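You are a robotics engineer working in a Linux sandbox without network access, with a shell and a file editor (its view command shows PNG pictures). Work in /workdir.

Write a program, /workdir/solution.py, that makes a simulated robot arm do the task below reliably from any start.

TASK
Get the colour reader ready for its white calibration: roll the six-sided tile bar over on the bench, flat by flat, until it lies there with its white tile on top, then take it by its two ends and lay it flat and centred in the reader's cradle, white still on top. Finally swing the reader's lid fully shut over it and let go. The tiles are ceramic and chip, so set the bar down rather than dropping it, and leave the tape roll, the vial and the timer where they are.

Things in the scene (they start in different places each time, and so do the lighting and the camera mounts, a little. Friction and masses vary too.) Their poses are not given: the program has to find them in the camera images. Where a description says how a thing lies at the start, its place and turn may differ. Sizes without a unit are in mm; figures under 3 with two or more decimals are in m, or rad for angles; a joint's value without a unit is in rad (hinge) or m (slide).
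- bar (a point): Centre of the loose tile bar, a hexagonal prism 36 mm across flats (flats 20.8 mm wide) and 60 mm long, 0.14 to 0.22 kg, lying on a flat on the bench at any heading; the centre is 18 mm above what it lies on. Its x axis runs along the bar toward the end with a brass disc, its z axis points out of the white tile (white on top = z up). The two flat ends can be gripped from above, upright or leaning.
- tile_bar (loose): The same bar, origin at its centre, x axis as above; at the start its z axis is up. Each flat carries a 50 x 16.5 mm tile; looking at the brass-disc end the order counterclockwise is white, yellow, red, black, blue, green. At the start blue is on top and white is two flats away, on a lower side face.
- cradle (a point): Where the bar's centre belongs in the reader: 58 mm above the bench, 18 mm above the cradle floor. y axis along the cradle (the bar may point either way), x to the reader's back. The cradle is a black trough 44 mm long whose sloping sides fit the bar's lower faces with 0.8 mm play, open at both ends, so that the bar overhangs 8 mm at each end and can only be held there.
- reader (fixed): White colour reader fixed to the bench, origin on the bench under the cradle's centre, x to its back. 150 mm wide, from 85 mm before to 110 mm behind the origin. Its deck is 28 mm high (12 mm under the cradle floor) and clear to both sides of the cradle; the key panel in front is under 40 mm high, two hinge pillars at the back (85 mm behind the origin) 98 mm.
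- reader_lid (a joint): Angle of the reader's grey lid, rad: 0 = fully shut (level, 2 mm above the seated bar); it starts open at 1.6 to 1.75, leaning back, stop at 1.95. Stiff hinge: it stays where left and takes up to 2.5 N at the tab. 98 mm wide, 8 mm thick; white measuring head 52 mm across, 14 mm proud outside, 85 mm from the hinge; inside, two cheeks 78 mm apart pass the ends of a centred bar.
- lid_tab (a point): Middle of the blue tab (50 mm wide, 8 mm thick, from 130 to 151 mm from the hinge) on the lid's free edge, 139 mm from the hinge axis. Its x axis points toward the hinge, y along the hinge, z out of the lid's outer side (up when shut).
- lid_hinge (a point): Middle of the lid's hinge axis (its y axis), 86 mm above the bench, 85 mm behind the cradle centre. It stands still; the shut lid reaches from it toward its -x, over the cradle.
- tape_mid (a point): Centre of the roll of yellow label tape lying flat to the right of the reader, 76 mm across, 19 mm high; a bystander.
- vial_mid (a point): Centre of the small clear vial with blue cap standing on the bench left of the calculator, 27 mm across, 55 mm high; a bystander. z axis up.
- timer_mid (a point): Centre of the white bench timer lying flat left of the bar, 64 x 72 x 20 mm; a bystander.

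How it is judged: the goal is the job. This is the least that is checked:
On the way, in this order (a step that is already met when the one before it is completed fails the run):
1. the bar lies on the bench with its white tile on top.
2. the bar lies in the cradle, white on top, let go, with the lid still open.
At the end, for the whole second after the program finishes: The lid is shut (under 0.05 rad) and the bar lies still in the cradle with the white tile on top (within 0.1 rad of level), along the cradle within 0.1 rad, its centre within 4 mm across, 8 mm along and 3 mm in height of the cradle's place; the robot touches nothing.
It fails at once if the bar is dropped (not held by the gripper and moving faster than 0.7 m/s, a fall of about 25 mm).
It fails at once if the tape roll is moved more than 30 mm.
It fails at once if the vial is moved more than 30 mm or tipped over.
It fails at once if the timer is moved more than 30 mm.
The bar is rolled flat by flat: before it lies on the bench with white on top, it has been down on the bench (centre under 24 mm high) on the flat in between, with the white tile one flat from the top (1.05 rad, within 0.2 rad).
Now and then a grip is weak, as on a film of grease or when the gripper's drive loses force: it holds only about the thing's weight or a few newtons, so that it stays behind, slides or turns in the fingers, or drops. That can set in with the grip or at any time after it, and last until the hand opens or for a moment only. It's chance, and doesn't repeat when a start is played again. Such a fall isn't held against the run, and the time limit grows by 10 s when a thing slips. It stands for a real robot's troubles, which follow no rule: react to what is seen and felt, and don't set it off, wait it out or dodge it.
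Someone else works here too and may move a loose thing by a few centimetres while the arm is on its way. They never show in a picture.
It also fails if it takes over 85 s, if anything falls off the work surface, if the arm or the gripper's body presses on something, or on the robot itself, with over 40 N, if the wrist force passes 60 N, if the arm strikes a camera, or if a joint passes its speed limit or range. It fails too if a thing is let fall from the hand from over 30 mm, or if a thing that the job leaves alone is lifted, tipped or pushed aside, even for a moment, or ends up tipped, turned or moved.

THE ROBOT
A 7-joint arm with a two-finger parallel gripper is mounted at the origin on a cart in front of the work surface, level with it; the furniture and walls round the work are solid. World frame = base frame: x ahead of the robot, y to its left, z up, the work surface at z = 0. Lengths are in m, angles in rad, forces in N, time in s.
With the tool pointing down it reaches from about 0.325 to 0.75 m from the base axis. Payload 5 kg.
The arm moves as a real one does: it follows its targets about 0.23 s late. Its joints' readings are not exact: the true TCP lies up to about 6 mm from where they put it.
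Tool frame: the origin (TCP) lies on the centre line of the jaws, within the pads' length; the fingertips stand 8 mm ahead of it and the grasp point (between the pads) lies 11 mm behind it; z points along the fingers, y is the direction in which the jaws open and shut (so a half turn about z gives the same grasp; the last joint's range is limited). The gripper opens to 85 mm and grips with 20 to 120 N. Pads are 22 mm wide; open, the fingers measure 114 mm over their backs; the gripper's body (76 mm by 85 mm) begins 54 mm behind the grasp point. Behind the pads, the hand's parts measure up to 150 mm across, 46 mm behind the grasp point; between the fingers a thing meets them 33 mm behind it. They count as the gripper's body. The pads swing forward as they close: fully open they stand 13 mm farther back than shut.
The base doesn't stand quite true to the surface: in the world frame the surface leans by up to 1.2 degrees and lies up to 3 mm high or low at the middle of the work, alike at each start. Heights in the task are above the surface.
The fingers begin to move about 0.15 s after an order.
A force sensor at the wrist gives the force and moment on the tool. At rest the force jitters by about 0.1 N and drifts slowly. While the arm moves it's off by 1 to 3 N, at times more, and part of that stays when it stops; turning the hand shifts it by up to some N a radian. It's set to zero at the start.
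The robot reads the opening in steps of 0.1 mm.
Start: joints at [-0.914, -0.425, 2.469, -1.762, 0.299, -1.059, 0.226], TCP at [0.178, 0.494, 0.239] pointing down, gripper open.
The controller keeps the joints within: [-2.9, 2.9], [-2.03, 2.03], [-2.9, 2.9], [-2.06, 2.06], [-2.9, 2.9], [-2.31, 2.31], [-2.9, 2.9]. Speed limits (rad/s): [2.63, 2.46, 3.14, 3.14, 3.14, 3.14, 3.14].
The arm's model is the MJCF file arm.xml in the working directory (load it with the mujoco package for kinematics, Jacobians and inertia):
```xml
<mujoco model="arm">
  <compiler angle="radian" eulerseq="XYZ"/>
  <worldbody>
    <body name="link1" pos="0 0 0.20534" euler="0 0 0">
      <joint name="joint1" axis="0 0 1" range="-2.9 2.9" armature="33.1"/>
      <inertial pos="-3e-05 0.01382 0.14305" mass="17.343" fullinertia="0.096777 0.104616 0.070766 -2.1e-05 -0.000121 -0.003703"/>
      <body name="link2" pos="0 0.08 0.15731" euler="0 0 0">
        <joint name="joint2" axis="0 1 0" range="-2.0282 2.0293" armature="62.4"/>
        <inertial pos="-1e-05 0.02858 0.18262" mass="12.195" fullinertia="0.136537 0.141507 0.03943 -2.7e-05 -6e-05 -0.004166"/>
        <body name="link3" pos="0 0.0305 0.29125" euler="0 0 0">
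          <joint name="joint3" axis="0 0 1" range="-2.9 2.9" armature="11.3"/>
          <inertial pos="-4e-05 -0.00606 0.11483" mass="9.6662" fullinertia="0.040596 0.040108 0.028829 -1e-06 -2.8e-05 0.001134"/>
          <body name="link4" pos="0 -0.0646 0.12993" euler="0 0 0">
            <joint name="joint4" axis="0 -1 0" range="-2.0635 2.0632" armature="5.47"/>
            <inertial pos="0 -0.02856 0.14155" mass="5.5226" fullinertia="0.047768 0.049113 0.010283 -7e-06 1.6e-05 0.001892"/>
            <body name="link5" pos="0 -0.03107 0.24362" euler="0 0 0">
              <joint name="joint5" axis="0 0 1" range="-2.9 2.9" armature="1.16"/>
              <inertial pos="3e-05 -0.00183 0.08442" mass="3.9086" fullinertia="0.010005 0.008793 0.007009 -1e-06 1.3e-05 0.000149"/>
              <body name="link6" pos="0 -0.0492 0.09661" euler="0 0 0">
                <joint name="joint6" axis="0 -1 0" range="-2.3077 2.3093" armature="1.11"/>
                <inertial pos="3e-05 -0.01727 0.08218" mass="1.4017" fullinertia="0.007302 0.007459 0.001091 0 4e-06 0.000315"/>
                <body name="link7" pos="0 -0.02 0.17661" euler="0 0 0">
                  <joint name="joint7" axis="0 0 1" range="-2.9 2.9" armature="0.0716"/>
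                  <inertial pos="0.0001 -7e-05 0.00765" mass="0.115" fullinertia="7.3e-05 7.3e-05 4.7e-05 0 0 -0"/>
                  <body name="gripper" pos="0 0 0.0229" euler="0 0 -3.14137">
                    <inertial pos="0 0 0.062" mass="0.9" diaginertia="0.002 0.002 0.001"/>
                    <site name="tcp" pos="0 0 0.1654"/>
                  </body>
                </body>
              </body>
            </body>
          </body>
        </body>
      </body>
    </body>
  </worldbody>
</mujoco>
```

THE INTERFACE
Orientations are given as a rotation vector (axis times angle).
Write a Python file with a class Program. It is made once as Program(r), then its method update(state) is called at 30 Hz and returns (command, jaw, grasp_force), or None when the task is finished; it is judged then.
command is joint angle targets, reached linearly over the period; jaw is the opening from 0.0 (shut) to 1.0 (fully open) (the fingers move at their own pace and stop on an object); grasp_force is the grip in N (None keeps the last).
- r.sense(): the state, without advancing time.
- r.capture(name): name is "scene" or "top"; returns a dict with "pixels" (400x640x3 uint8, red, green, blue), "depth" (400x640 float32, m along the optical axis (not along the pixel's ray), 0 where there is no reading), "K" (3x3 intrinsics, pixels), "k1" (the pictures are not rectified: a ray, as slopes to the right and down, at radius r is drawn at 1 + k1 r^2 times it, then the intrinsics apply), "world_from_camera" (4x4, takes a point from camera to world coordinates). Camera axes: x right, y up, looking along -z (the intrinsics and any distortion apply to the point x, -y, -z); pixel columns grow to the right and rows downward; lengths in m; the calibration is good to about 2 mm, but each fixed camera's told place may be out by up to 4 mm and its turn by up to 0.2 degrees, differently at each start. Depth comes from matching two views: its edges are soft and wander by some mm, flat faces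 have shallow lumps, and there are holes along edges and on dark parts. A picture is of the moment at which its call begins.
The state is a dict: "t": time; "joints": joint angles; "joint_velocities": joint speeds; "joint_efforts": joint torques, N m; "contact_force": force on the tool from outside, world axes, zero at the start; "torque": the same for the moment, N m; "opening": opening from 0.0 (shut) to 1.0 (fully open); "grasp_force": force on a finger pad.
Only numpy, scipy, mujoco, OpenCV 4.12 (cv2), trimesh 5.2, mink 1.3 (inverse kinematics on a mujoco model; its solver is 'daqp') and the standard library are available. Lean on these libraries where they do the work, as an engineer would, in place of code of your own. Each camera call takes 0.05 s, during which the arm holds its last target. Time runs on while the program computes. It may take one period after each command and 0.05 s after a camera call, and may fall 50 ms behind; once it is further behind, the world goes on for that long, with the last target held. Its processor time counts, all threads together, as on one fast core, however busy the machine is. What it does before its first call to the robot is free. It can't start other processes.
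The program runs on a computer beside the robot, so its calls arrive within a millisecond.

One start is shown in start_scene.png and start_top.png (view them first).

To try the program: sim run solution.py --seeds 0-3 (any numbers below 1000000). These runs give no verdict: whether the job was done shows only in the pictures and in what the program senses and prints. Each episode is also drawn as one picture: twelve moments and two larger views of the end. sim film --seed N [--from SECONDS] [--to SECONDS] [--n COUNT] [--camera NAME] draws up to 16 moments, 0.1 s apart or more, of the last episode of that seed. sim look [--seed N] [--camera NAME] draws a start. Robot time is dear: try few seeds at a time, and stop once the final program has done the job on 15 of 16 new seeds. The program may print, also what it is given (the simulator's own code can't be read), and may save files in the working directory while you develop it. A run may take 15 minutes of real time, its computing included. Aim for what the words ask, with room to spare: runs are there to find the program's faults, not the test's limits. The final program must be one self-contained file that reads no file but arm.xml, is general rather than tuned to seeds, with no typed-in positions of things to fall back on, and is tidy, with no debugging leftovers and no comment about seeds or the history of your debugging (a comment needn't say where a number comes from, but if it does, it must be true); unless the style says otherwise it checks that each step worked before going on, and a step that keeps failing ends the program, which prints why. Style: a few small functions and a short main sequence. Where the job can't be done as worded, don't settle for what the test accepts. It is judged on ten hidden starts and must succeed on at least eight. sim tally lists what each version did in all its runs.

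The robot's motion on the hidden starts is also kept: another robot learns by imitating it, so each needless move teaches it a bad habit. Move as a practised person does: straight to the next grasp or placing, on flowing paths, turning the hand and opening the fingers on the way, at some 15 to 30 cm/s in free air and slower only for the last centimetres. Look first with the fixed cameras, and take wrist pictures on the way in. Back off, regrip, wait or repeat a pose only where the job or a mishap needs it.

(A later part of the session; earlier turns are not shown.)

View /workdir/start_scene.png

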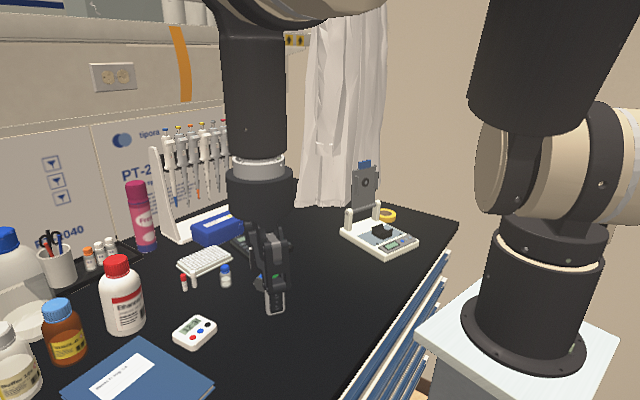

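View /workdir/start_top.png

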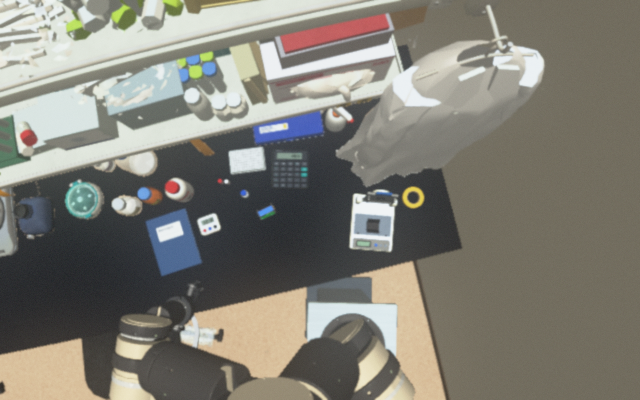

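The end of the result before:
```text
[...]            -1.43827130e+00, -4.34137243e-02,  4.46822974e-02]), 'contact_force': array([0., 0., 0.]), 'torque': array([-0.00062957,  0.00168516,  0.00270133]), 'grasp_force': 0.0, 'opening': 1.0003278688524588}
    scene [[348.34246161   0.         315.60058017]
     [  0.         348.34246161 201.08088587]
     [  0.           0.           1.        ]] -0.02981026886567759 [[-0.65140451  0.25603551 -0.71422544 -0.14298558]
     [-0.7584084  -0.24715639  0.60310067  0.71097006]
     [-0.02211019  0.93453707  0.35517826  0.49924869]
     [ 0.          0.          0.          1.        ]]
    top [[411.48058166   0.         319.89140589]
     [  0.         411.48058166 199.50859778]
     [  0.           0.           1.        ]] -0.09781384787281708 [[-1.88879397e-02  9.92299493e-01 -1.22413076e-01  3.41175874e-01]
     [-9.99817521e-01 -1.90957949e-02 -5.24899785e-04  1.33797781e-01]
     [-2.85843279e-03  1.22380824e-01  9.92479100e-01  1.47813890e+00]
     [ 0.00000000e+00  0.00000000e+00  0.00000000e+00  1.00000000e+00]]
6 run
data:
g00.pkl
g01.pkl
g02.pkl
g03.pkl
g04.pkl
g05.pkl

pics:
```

```bash
cd /workdir; cat > dev/common.py <<'E'
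import pickle, numpy as np, cv2
ORDER=[2,1,3,0,5,4]
def load(s): return pickle.load(open(f'/workdir/data/g{ORDER[s]:02d}.pkl','rb'))
def cloud(c):
    K=c['K'];h,w=c['depth'].shape
    u,v=np.meshgrid(np.arange(w),np.arange(h))
    xd=(u-K[0,2])/K[0,0];yd=(v-K[1,2])/K[1,1]
    x,y=xd.copy(),yd.copy()
    for _ in range(8):
        f=1+c['k1']*(x*x+y*y);x=xd/f;y=yd/f
    d=c['depth'];T=c['world_from_camera']
    return np.stack([x*d,-y*d,-d],-1)@T[:3,:3].T+T[:3,3]
def proj(c,P):
    T=c['world_from_camera'];p=(np.asarray(P)-T[:3,3])@T[:3,:3]
    x=p[...,0]/-p[...,2];y=p[...,1]/p[...,2];f=1+c['k1']*(x*x+y*y);K=c['K']
    return np.stack([K[0,0]*x*f+K[0,2],K[1,1]*y*f+K[1,2]],-1)
E
cat > dev/v1.py <<'E'
from common import *
rows=[]
for s in range(6):
    d=load(s);c=d['top']
    im=c['pixels'][130:280,180:460,::-1]
    z=cloud(c)[130:280,180:460,2]
    zi=cv2.applyColorMap(np.clip((z+.02)/.12*255,0,255).astype(np.uint8),cv2.COLORMAP_TURBO);zi[c['depth'][130:280,180:460]==0]=0
    rows.append(cv2.resize(np.hstack([im,zi]),None,fx=3,fy=3,interpolation=cv2.INTER_NEAREST))
cv2.imwrite('/workdir/pics/a.png',np.vstack(rows[:3]));cv2.imwrite('/workdir/pics/b.png',np.vstack(rows[3:]))
rows=[]
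for s in range(3):
    d=load(s);c=d['scene']
    im=c['pixels'][130:370,150:470,::-1]
    z=cloud(c)[130:370,150:470,2]
    zi=cv2.applyColorMap(np.clip((z+.02)/.12*255,0,255).astype(np.uint8),cv2.COLORMAP_TURBO);zi[c['depth'][130:370,150:470]==0]=0
    rows.append(cv2.resize(np.hstack([im,zi]),None,fx=2.5,fy=2.5,interpolation=cv2.INTER_NEAREST))
cv2.imwrite('/workdir/pics/c.png',np.vstack(rows[:3]))
E
cd dev; python v1.py; cd ..; sim look --seed 0; sim look --seed 0 --camera x
```

View /workdir/pics/a.png

View /workdir/pics/b.png

View /workdir/pics/c.png

```text
picture: /workdir/pics/look_1.png
refused: cameras: scene, top
```

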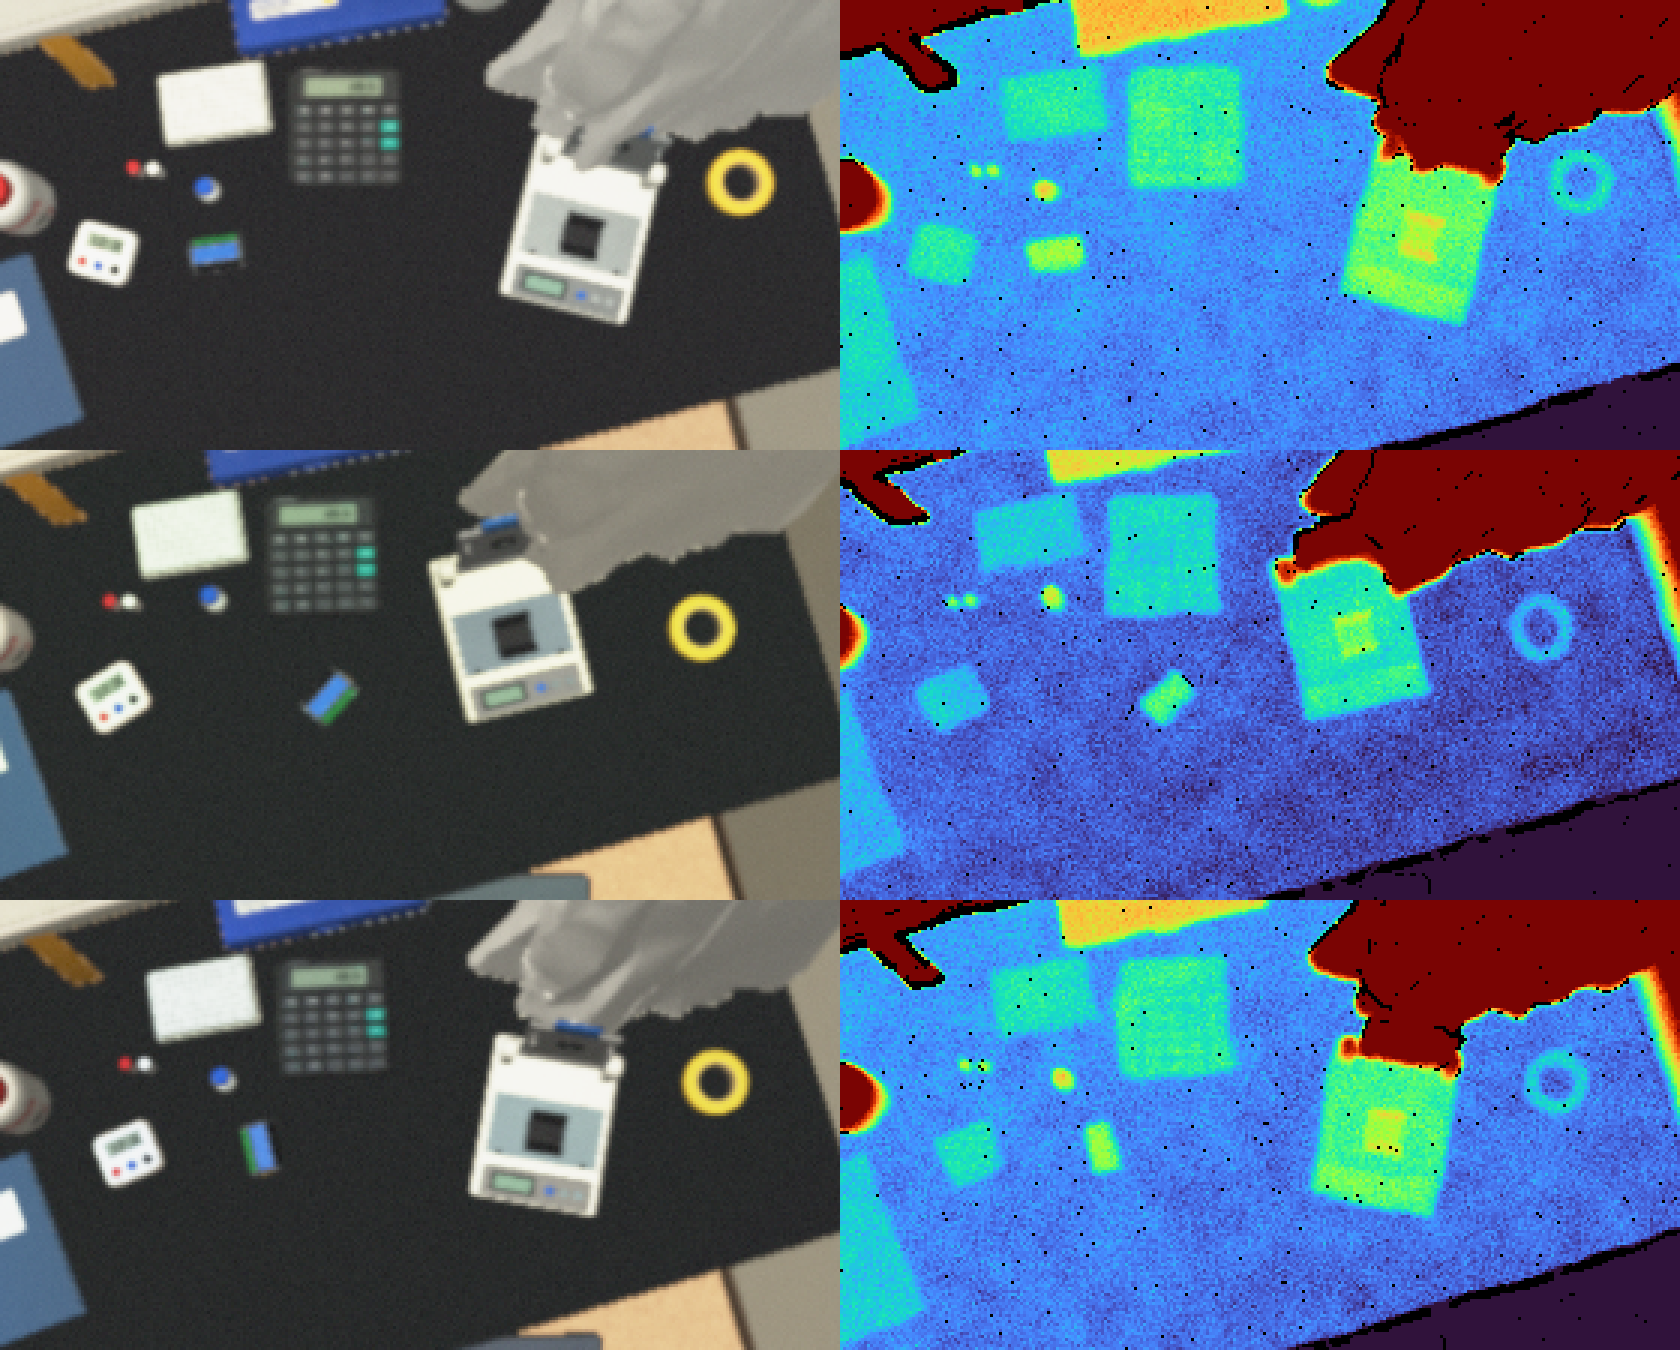

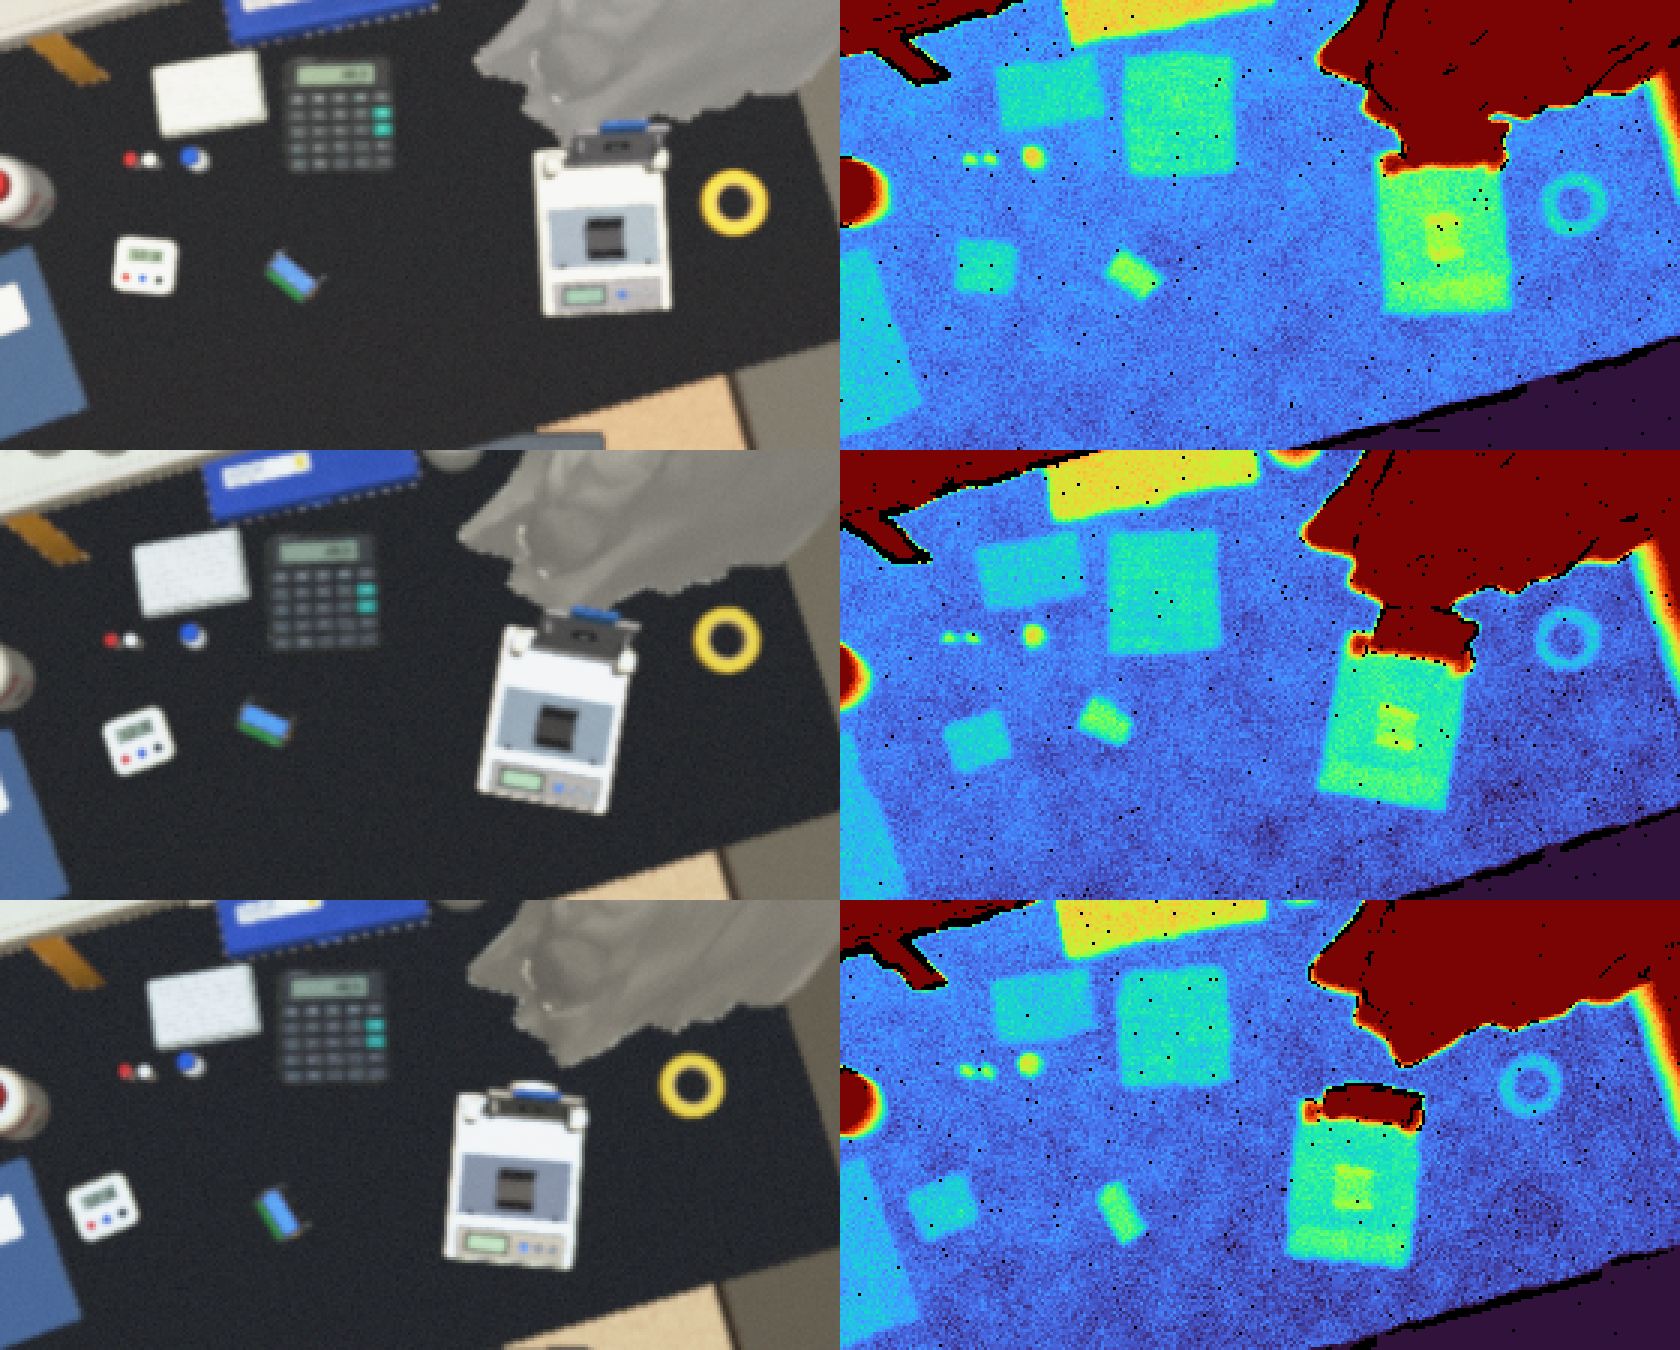

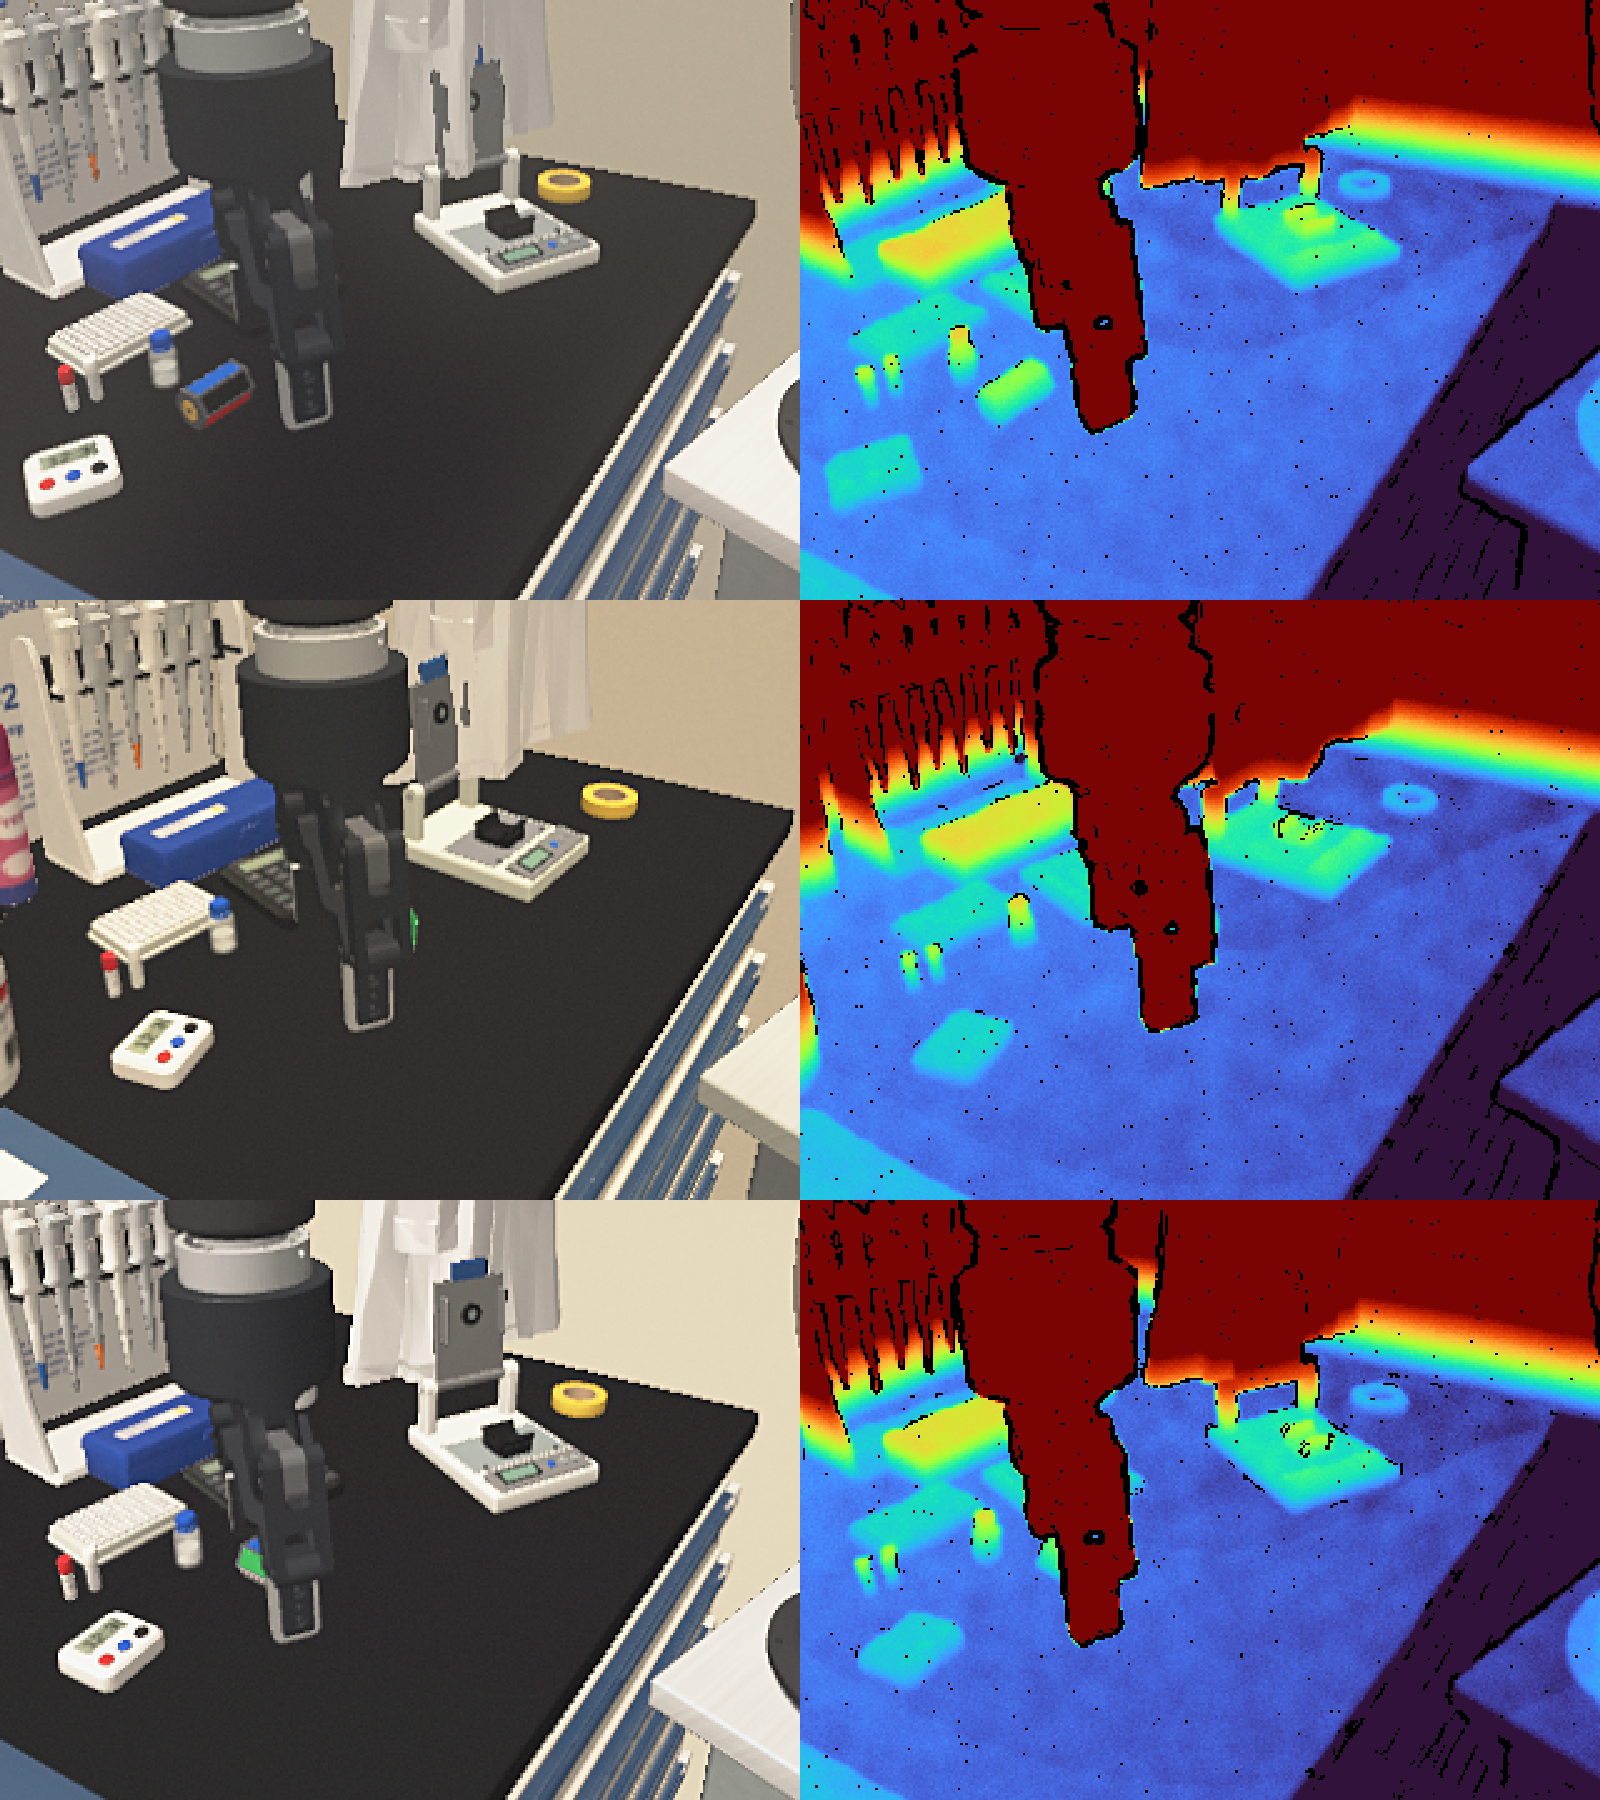

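View /workdir/pics/look_1.png

```bash
cd /workdir/dev; cat > v2.py <<'E'
from common import *
# orthographic maps
rows=[]
for s in range(6):
    d=load(s);c=d['top'];P=cloud(c);im=c['pixels']
    for n in ('top','scene'):
        c=d[n];P=cloud(c);im=c['pixels']
        m=(c['depth']>0)&(abs(P[...,2])<.02)&(im.max(-1)<70)&(P[...,0]>.33)&(P[...,0]<.65)&(abs(P[...,1]-.15)<.4)
        Q=P[m]
        for _ in range(5):
            A=np.c_[Q[:,0]-.48,Q[:,1]-.15,np.ones(len(Q))];k=np.linalg.lstsq(A,Q[:,2],rcond=None)[0];r=Q[:,2]-A@k;sd=r.std();Q=Q[abs(r)<2.5*sd]
        print(s,n,np.round(k*1000,1),round(sd*1000,2),len(Q), 'dtemporal',np.std((c['depth']-d[n+'2']['depth'])[m&(d[n+'2']['depth']>0)])*1000)
    c=d['top']
    xs=np.arange(.8,.2,-.001);ys=np.arange(.55,-.3,-.001)
    Y,X=np.meshgrid(ys,xs)
    uv=proj(c,np.stack([X,Y,0*X+.028],-1)).astype(np.float32)
    o=cv2.remap(c['pixels'][...,::-1],uv[...,0],uv[...,1],cv2.INTER_CUBIC).copy()
    for x in np.arange(.3,.8,.1): cv2.line(o,(0,int((.8-x)*1000)),(850,int((.8-x)*1000)),(90,90,90));cv2.putText(o,'%.1f'%x,(0,int((.8-x)*1000)),0,.5,(0,255,255))
    for y in np.arange(-.2,.55,.1): cv2.line(o,(int((.55-y)*1000),0),(int((.55-y)*1000),600),(90,90,90));cv2.putText(o,'%.1f'%y,(int((.55-y)*1000),590),0,.5,(0,255,255))
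    rows.append(o)
cv2.imwrite('/workdir/pics/a.png',np.vstack([np.hstack(rows[i:i+2]) for i in (0,2,4)]))
E
python v2.py
```

View /workdir/pics/a.png

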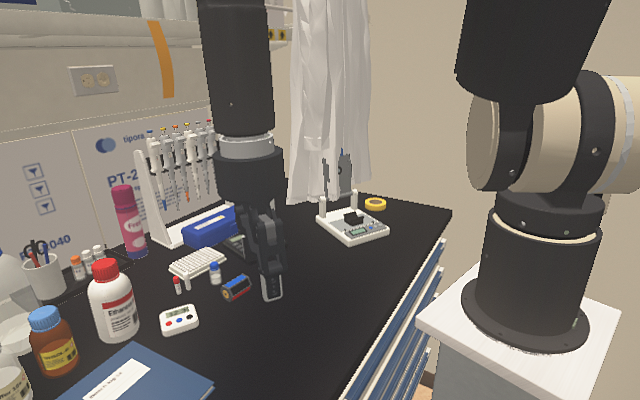

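```text
0 top [12.3  3.7  1.7] 3.23 13967 dtemporal 4.6129227
0 scene [ 4.2  8.8 -3.5] 1.45 13397 dtemporal 3.7984805
1 top [10.9  6.1 -7.3] 3.29 13573 dtemporal 4.6584773
1 scene [12.   8.1 -5.4] 1.43 13740 dtemporal 2.9624286
2 top [11.8  5.6 -0.8] 3.36 13212 dtemporal 4.798442
2 scene [10.4  8.7 -6.6] 1.46 13358 dtemporal 2.830206
3 top [ 9.4  2.1 -0.9] 3.32 13260 dtemporal 4.7357216
3 scene [10.3  2.9 -0.6] 1.45 13783 dtemporal 2.802848
4 top [ 9.4  6.3 -5. ] 3.31 13422 dtemporal 4.6383386
4 scene [9.4 3.4 0.5] 1.38 12566 dtemporal 2.73022
5 top [12.9  5.6 -5.5] 3.39 12834 dtemporal 4.819009
5 scene [9.5 2.9 0.3] 1.36 12300 dtemporal 2.9233434
```

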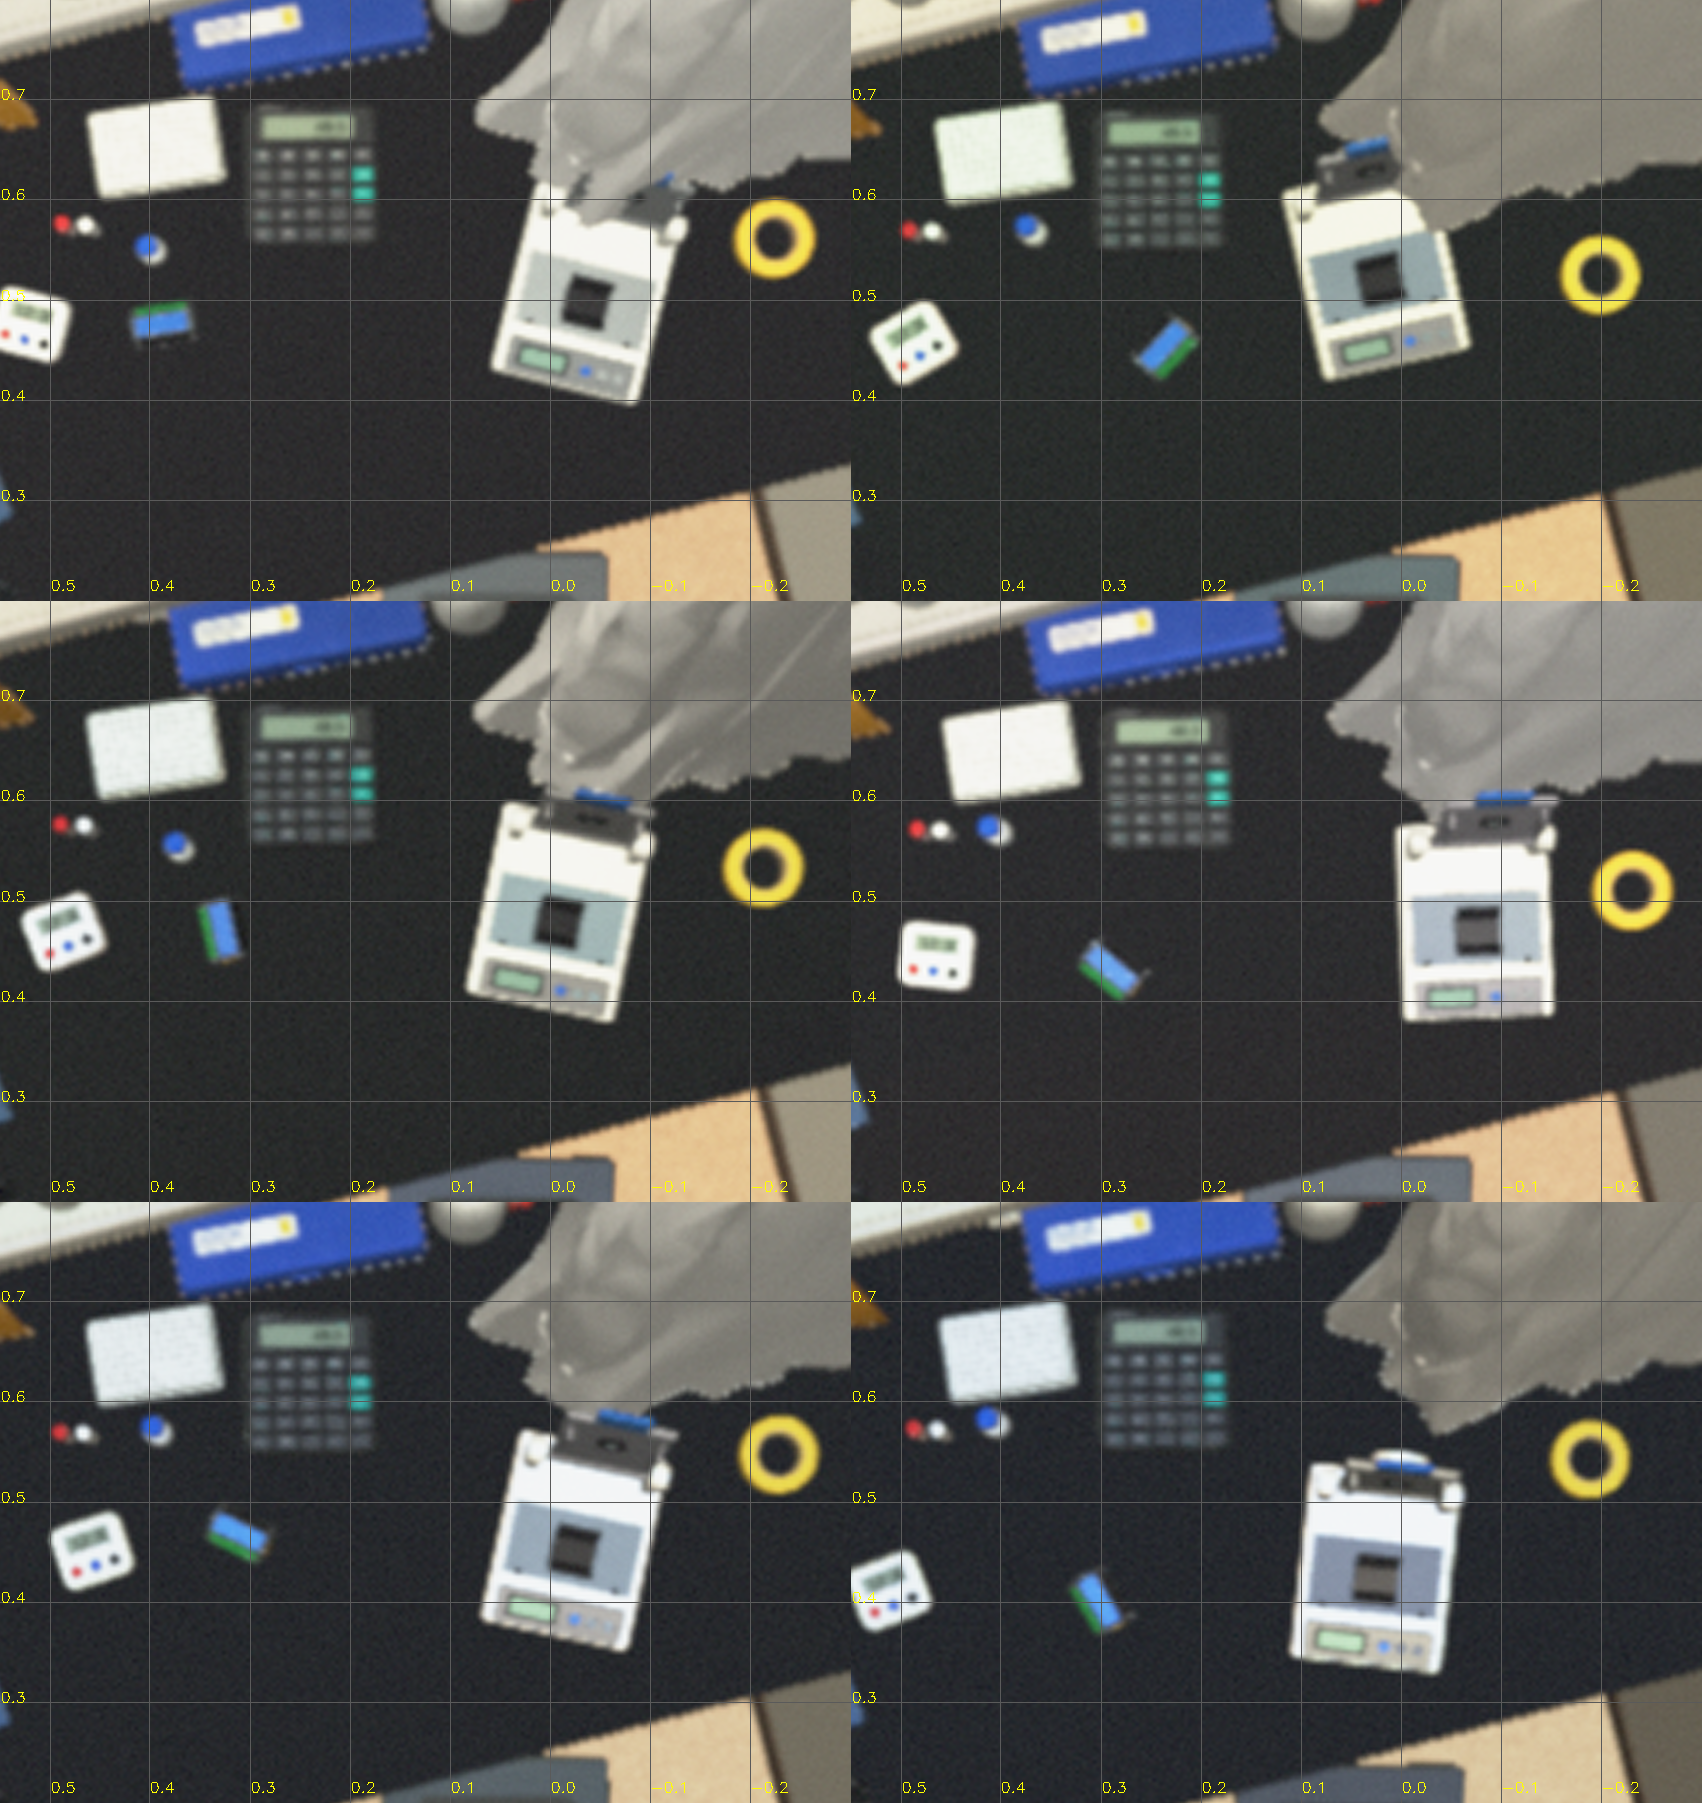

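```bash
cd /workdir/dev; cat > reach.py <<'E'
import numpy as np, mujoco, time
from scipy.spatial.transform import Rotation as Rot
from scipy.optimize import least_squares
m=mujoco.MjModel.from_xml_path('../arm.xml');d=mujoco.MjData(m)
q0=np.array([-0.914, -0.425, 2.469, -1.762, 0.299, -1.059, 0.226])
def fk(q):
    d.qpos[:]=q;mujoco.mj_kinematics(m,d);return d.site_xpos[0].copy(),d.site_xmat[0].reshape(3,3).copy()
np.set_printoptions(precision=3,suppress=True,linewidth=170)
print(fk(q0));print(d.xpos)
def ik(p,R,q3,q):
    def f(x):
        pp,RR=fk(np.r_[x[:2],q3,x[2:]]);return np.r_[pp-p,.3*Rot.from_matrix(RR@R.T).as_rotvec()]
    s=least_squares(f,np.r_[q[:2],q[3:]]);return np.r_[s.x[:2],q3,s.x[2:]],s.cost
R=np.array([[1,0,0],[0,-1,0],[0,0,-1.]])
for name,p,lean in [('cradle',[.42,0,.06],0),('lidend',[.365,0,.1],0),('lidend lean',[.365,0,.1],.35),('lidtop',[.66,0,.26],0),('bar in',[.48,0,.02],-.52),('bar in',[.56,0,.02],-.52),('bar out',[.62,0,.02],.52)]:
    print(name,p,lean);q=q0.copy();q[0]-=1.2
    for q3 in [2.8,2.47,2.1,1.8,1.5,1.2,.9,.6]:
        q,c=ik(np.array(p),Rot.from_rotvec([0,lean,0]).as_matrix()@R,q3,q);fk(q);print('  ',q,'%.0e'%c,'elbow',d.xpos[4],'wrist',d.xpos[6])
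E
python reach.py
cat > v3.py <<'E'
from common import *
d=load(3);H=np.full((300,360),-.05)
out=[]
for n in ('top','scene'):
    H=np.full((300,360),-.05)
    c=d[n];P=cloud(c)[c['depth']>0];P=P[P[:,2]<1.0]
    i=((1.2-P[:,0])/.005).astype(int);j=((1.1-P[:,1])/.005).astype(int);k=(i>=0)&(i<300)&(j>=0)&(j<360)
    np.maximum.at(H,(i[k],j[k]),P[k,2])
    o=cv2.resize(cv2.applyColorMap(np.clip((H+.05)/1*255,0,255).astype(np.uint8),cv2.COLORMAP_TURBO),None,fx=2.5,fy=2.5,interpolation=0)
    for x in np.arange(-.2,1.2,.2): cv2.line(o,(0,int((1.2-x)*500)),(900,int((1.2-x)*500)),(90,90,90));cv2.putText(o,'%.1f'%x,(0,int((1.2-x)*500)),0,.5,(255,255,255))
    for y in np.arange(-.6,1.1,.2): cv2.line(o,(int((1.1-y)*500),0),(int((1.1-y)*500),750),(90,90,90));cv2.putText(o,'%.1f'%y,(int((1.1-y)*500),740),0,.5,(255,255,255))
    for z in np.arange(0,1,.1): 
        col=cv2.applyColorMap(np.uint8([[min(255,(z+.05)*255)]]),cv2.COLORMAP_TURBO)[0,0].tolist();cv2.putText(o,'%.1f'%z,(850,int(700-z*300)),0,.7,col,2)
    out.append(o)
cv2.imwrite('../pics/a.png',np.hstack(out))
E
python v3.py
```

View /workdir/pics/a.png

```text
(array([0.178, 0.494, 0.239]), array([[ 0.34,  0.94,  0.  ],
       [ 0.94, -0.34, -0.  ],
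       [-0.  ,  0.  , -1.  ]]))
[[0.    0.    0.   ]
 [0.    0.    0.205]
 [0.063 0.049 0.363]
 [0.014 0.163 0.628]
 [0.044 0.207 0.763]
 [0.099 0.419 0.652]
 [0.158 0.496 0.604]
 [0.178 0.494 0.428]
 [0.178 0.494 0.405]]
cradle [0.42, 0, 0.06] 0
   [-2.196 -0.551  2.8   -2.256  0.467 -0.4    0.216] 1e-22 elbow [0.257 0.063 0.733] wrist [0.416 0.02  0.425]
   [-2.063 -0.729  2.47  -2.189  0.934 -0.541 -0.317] 5e-21 elbow [0.26  0.145 0.704] wrist [0.426 0.019 0.425]
   [-1.995 -1.059  2.1   -2.14   1.342 -0.883 -0.769] 6e-29 elbow [0.27  0.251 0.617] wrist [0.434 0.014 0.425]
   [-2.009 -1.425  1.8   -2.117  1.564 -1.3   -0.967] 4e-24 elbow [0.286 0.316 0.486] wrist [0.436 0.011 0.425]
   [-2.092 -1.777  1.5   -2.094  1.716 -1.734 -1.025] 5e-28 elbow [0.304 0.316 0.339] wrist [0.437 0.01  0.425]
   [-2.226 -2.029  1.2   -2.062  1.846 -2.089 -0.986] 3e-28 elbow [0.315 0.268 0.231] wrist [0.437 0.011 0.425]
   [-2.389 -2.178  0.9   -2.021  1.996 -2.357 -0.873] 6e-29 elbow [0.322 0.205 0.164] wrist [0.435 0.013 0.425]
   [-2.565 -2.252  0.6   -1.981  2.204 -2.566 -0.683] 2e-27 elbow [0.325 0.143 0.126] wrist [0.433 0.016 0.425]
lidend [0.365, 0, 0.1] 0
   [-2.021 -0.264  2.8   -2.496  0.224 -0.405  0.584] 2e-27 elbow [0.193 0.006 0.775] wrist [0.354 0.017 0.465]
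   [-1.87  -0.424  2.47  -2.428  0.627 -0.452  0.067] 2e-19 elbow [0.194 0.083 0.763] wrist [0.364 0.02  0.465]
   [-1.85  -0.793  2.1   -2.319  1.158 -0.736 -0.621] 8e-24 elbow [0.209 0.212 0.698] wrist [0.377 0.016 0.465]
   [-1.909 -1.215  1.8   -2.273  1.431 -1.173 -0.971] 1e-16 elbow [0.242 0.31  0.568] wrist [0.382 0.011 0.465]
   [-2.03  -1.627  1.5   -2.24   1.571 -1.661 -1.127] 5e-24 elbow [0.283 0.333 0.403] wrist [0.383 0.009 0.465]
   [-2.193 -1.918  1.2   -2.2    1.656 -2.067 -1.164] 5e-16 elbow [0.314 0.288 0.276] wrist [0.383 0.008 0.465]
   [-2.378 -2.09   0.9   -2.149  1.746 -2.379 -1.126] 3e-29 elbow [0.331 0.22  0.198] wrist [0.383 0.009 0.465]
   [-2.57  -2.174  0.6   -2.092  1.889 -2.63  -1.008] 8e-30 elbow [0.34  0.151 0.154] wrist [0.382 0.011 0.465]
lidend lean [0.365, 0, 0.1] 0.35
   [-2.318 -0.605  2.8   -1.989  0.449 -0.945  0.175] 4e-19 elbow [0.276 0.046 0.721] wrist [0.487 0.02  0.444]
   [-2.151 -0.768  2.47  -1.982  0.7   -1.012 -0.134] 3e-27 elbow [0.279 0.132 0.694] wrist [0.493 0.02  0.442]
   [-2.063 -1.092  2.1   -1.943  1.023 -1.241 -0.524] 3e-23 elbow [0.291 0.239 0.606] wrist [0.5   0.017 0.439]
   [-2.077 -1.43   1.8   -1.908  1.257 -1.554 -0.784] 2e-25 elbow [0.307 0.296 0.484] wrist [0.503 0.014 0.438]
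   [-2.162 -1.745  1.5   -1.871  1.435 -1.906 -0.941] 7e-28 elbow [0.325 0.295 0.353] wrist [0.505 0.012 0.437]
   [-2.297 -1.974  1.2   -1.827  1.578 -2.221 -1.002] 3e-16 elbow [0.338 0.249 0.253] wrist [0.506 0.011 0.437]
   [-2.462 -2.111  0.9   -1.774  1.73  -2.483 -0.98 ] 4e-16 elbow [0.345 0.189 0.189] wrist [0.506 0.011 0.437]
   [-2.637 -2.175  0.6   -1.718  1.945 -2.702 -0.863] 9e-29 elbow [0.349 0.128 0.153] wrist [0.504 0.013 0.438]
lidtop [0.66, 0, 0.26] 0
   [-2.549 -0.719  2.8   -1.112  0.228 -1.346  0.279] 2e-17 elbow [0.312 0.004 0.694] wrist [0.654 0.019 0.625]
   [-2.428 -0.813  2.47  -1.114  0.48  -1.362  0.106] 3e-22 elbow [0.316 0.061 0.681] wrist [0.658 0.02  0.625]
   [-2.366 -0.989  2.1   -1.078  0.812 -1.459 -0.096] 9e-21 elbow [0.33  0.123 0.641] wrist [0.662 0.02  0.625]
   [-2.383 -1.161  1.8   -1.029  1.105 -1.598 -0.229] 2e-25 elbow [0.348 0.158 0.588] wrist [0.665 0.019 0.625]
   [-2.449 -1.323  1.5   -0.972  1.403 -1.767 -0.305] 2e-26 elbow [0.37  0.169 0.529] wrist [0.666 0.019 0.625]
   [-2.548 -1.448  1.2   -0.912  1.703 -1.938 -0.317] 1e-27 elbow [0.389 0.157 0.474] wrist [0.666 0.019 0.625]
   [-2.665 -1.527  0.9   -0.855  2.017 -2.091 -0.273] 3e-28 elbow [0.404 0.13  0.431] wrist [0.665 0.019 0.625]
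   [-2.786 -1.563  0.6   -0.809  2.356 -2.217 -0.182] 3e-28 elbow [0.414 0.093 0.402] wrist [0.664 0.02  0.625]
bar in [0.48, 0, 0.02] -0.52
   [-1.854 -1.793  2.8   -2.912  0.178  1.677  1.393] 4e-17 elbow [0.281 0.351 0.291] wrist [0.282 0.004 0.327]
   [-1.902 -2.335  2.47  -2.925  0.057  2.155  1.756] 3e-24 elbow [0.26  0.261 0.1  ] wrist [ 0.282 -0.004  0.327]
   [-2.031 -2.587  2.1   -2.889 -0.011  2.342  2.012] 1e-19 elbow [0.248 0.178 0.034] wrist [ 0.283 -0.009  0.328]
   [-2.159 -2.681  1.8   -2.846 -0.061  2.396  2.17 ] 1e-25 elbow [0.239 0.133 0.013] wrist [ 0.284 -0.011  0.328]
   [-2.304 -2.729  1.5   -2.792 -0.104  2.415  2.308] 4e-27 elbow [0.231 0.098 0.003] wrist [ 0.286 -0.013  0.329]
   [-2.468 -2.749  1.2   -2.728 -0.133  2.419  2.438] 3e-28 elbow [ 0.224  0.067 -0.003] wrist [ 0.287 -0.015  0.33 ]
   [-2.652 -2.747  0.9   -2.651 -0.136  2.417  2.571] 1e-28 elbow [ 0.217  0.036 -0.007] wrist [ 0.289 -0.017  0.331]
   [-2.859 -2.723  0.6   -2.562 -0.101  2.412  2.713] 3e-28 elbow [ 0.212  0.002 -0.007] wrist [ 0.291 -0.018  0.333]
bar in [0.56, 0, 0.02] -0.52
   [-2.088 -0.974  2.8   -2.5    0.2    0.648  0.723] 1e-31 elbow [0.315 0.207 0.617] wrist [0.367 0.015 0.33 ]
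   [-1.945 -1.454  2.47  -2.615 -0.208  1.133  1.292] 3e-30 elbow [0.301 0.326 0.452] wrist [0.362 0.006 0.327]
   [-1.949 -2.074  2.1   -2.637 -0.358  1.722  1.729] 5e-29 elbow [0.279 0.315 0.208] wrist [ 0.362 -0.003  0.327]
   [-2.059 -2.396  1.8   -2.611 -0.345  2.006  2.004] 1e-22 elbow [0.266 0.234 0.096] wrist [ 0.363 -0.008  0.328]
   [-2.217 -2.555  1.5   -2.563 -0.312  2.137  2.219] 8e-27 elbow [0.257 0.165 0.048] wrist [ 0.365 -0.012  0.329]
   [-2.4   -2.628  1.2   -2.5   -0.277  2.197  2.396] 3e-16 elbow [0.25  0.111 0.025] wrist [ 0.367 -0.015  0.33 ]
   [-2.603 -2.652  0.9   -2.422 -0.233  2.225  2.555] 3e-16 elbow [0.245 0.064 0.015] wrist [ 0.369 -0.017  0.331]
   [-2.822 -2.641  0.6   -2.33  -0.167  2.236  2.712] 4e-30 elbow [0.24  0.019 0.011] wrist [ 0.371 -0.018  0.333]
bar out [0.62, 0, 0.02] 0.52
   [-2.762 -1.528  2.8   -0.251  0.5   -1.875  0.303] 1e-22 elbow [ 0.453 -0.004  0.402] wrist [0.796 0.019 0.34 ]
   [-2.77  -1.61   2.47  -0.177  0.819 -1.897  0.27 ] 7e-25 elbow [0.452 0.003 0.386] wrist [0.797 0.019 0.339]
   [-2.836 -1.689  2.1   -0.044  1.185 -1.926  0.283] 3e-06 elbow [ 0.448 -0.009  0.368] wrist [0.793 0.019 0.341]
   [-2.86  -1.707  1.8   -0.058  1.464 -1.913  0.236] 2e-05 elbow [ 0.444 -0.002  0.368] wrist [0.788 0.02  0.342]
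   [-2.892 -1.717  1.5   -0.064  1.743 -1.915  0.194] 6e-05 elbow [0.439 0.003 0.365] wrist [0.782 0.02  0.343]
   [-2.928 -1.716  1.2   -0.064  2.025 -1.927  0.162] 1e-04 elbow [0.434 0.005 0.361] wrist [0.777 0.02  0.345]
   [-2.966 -1.702  0.9   -0.057  2.31  -1.945  0.14 ] 2e-04 elbow [0.43  0.005 0.358] wrist [0.772 0.02  0.346]
   [-2.999 -1.674  0.6   -0.044  2.6   -1.967  0.127] 2e-04 elbow [0.427 0.003 0.355] wrist [0.767 0.02  0.347]
```

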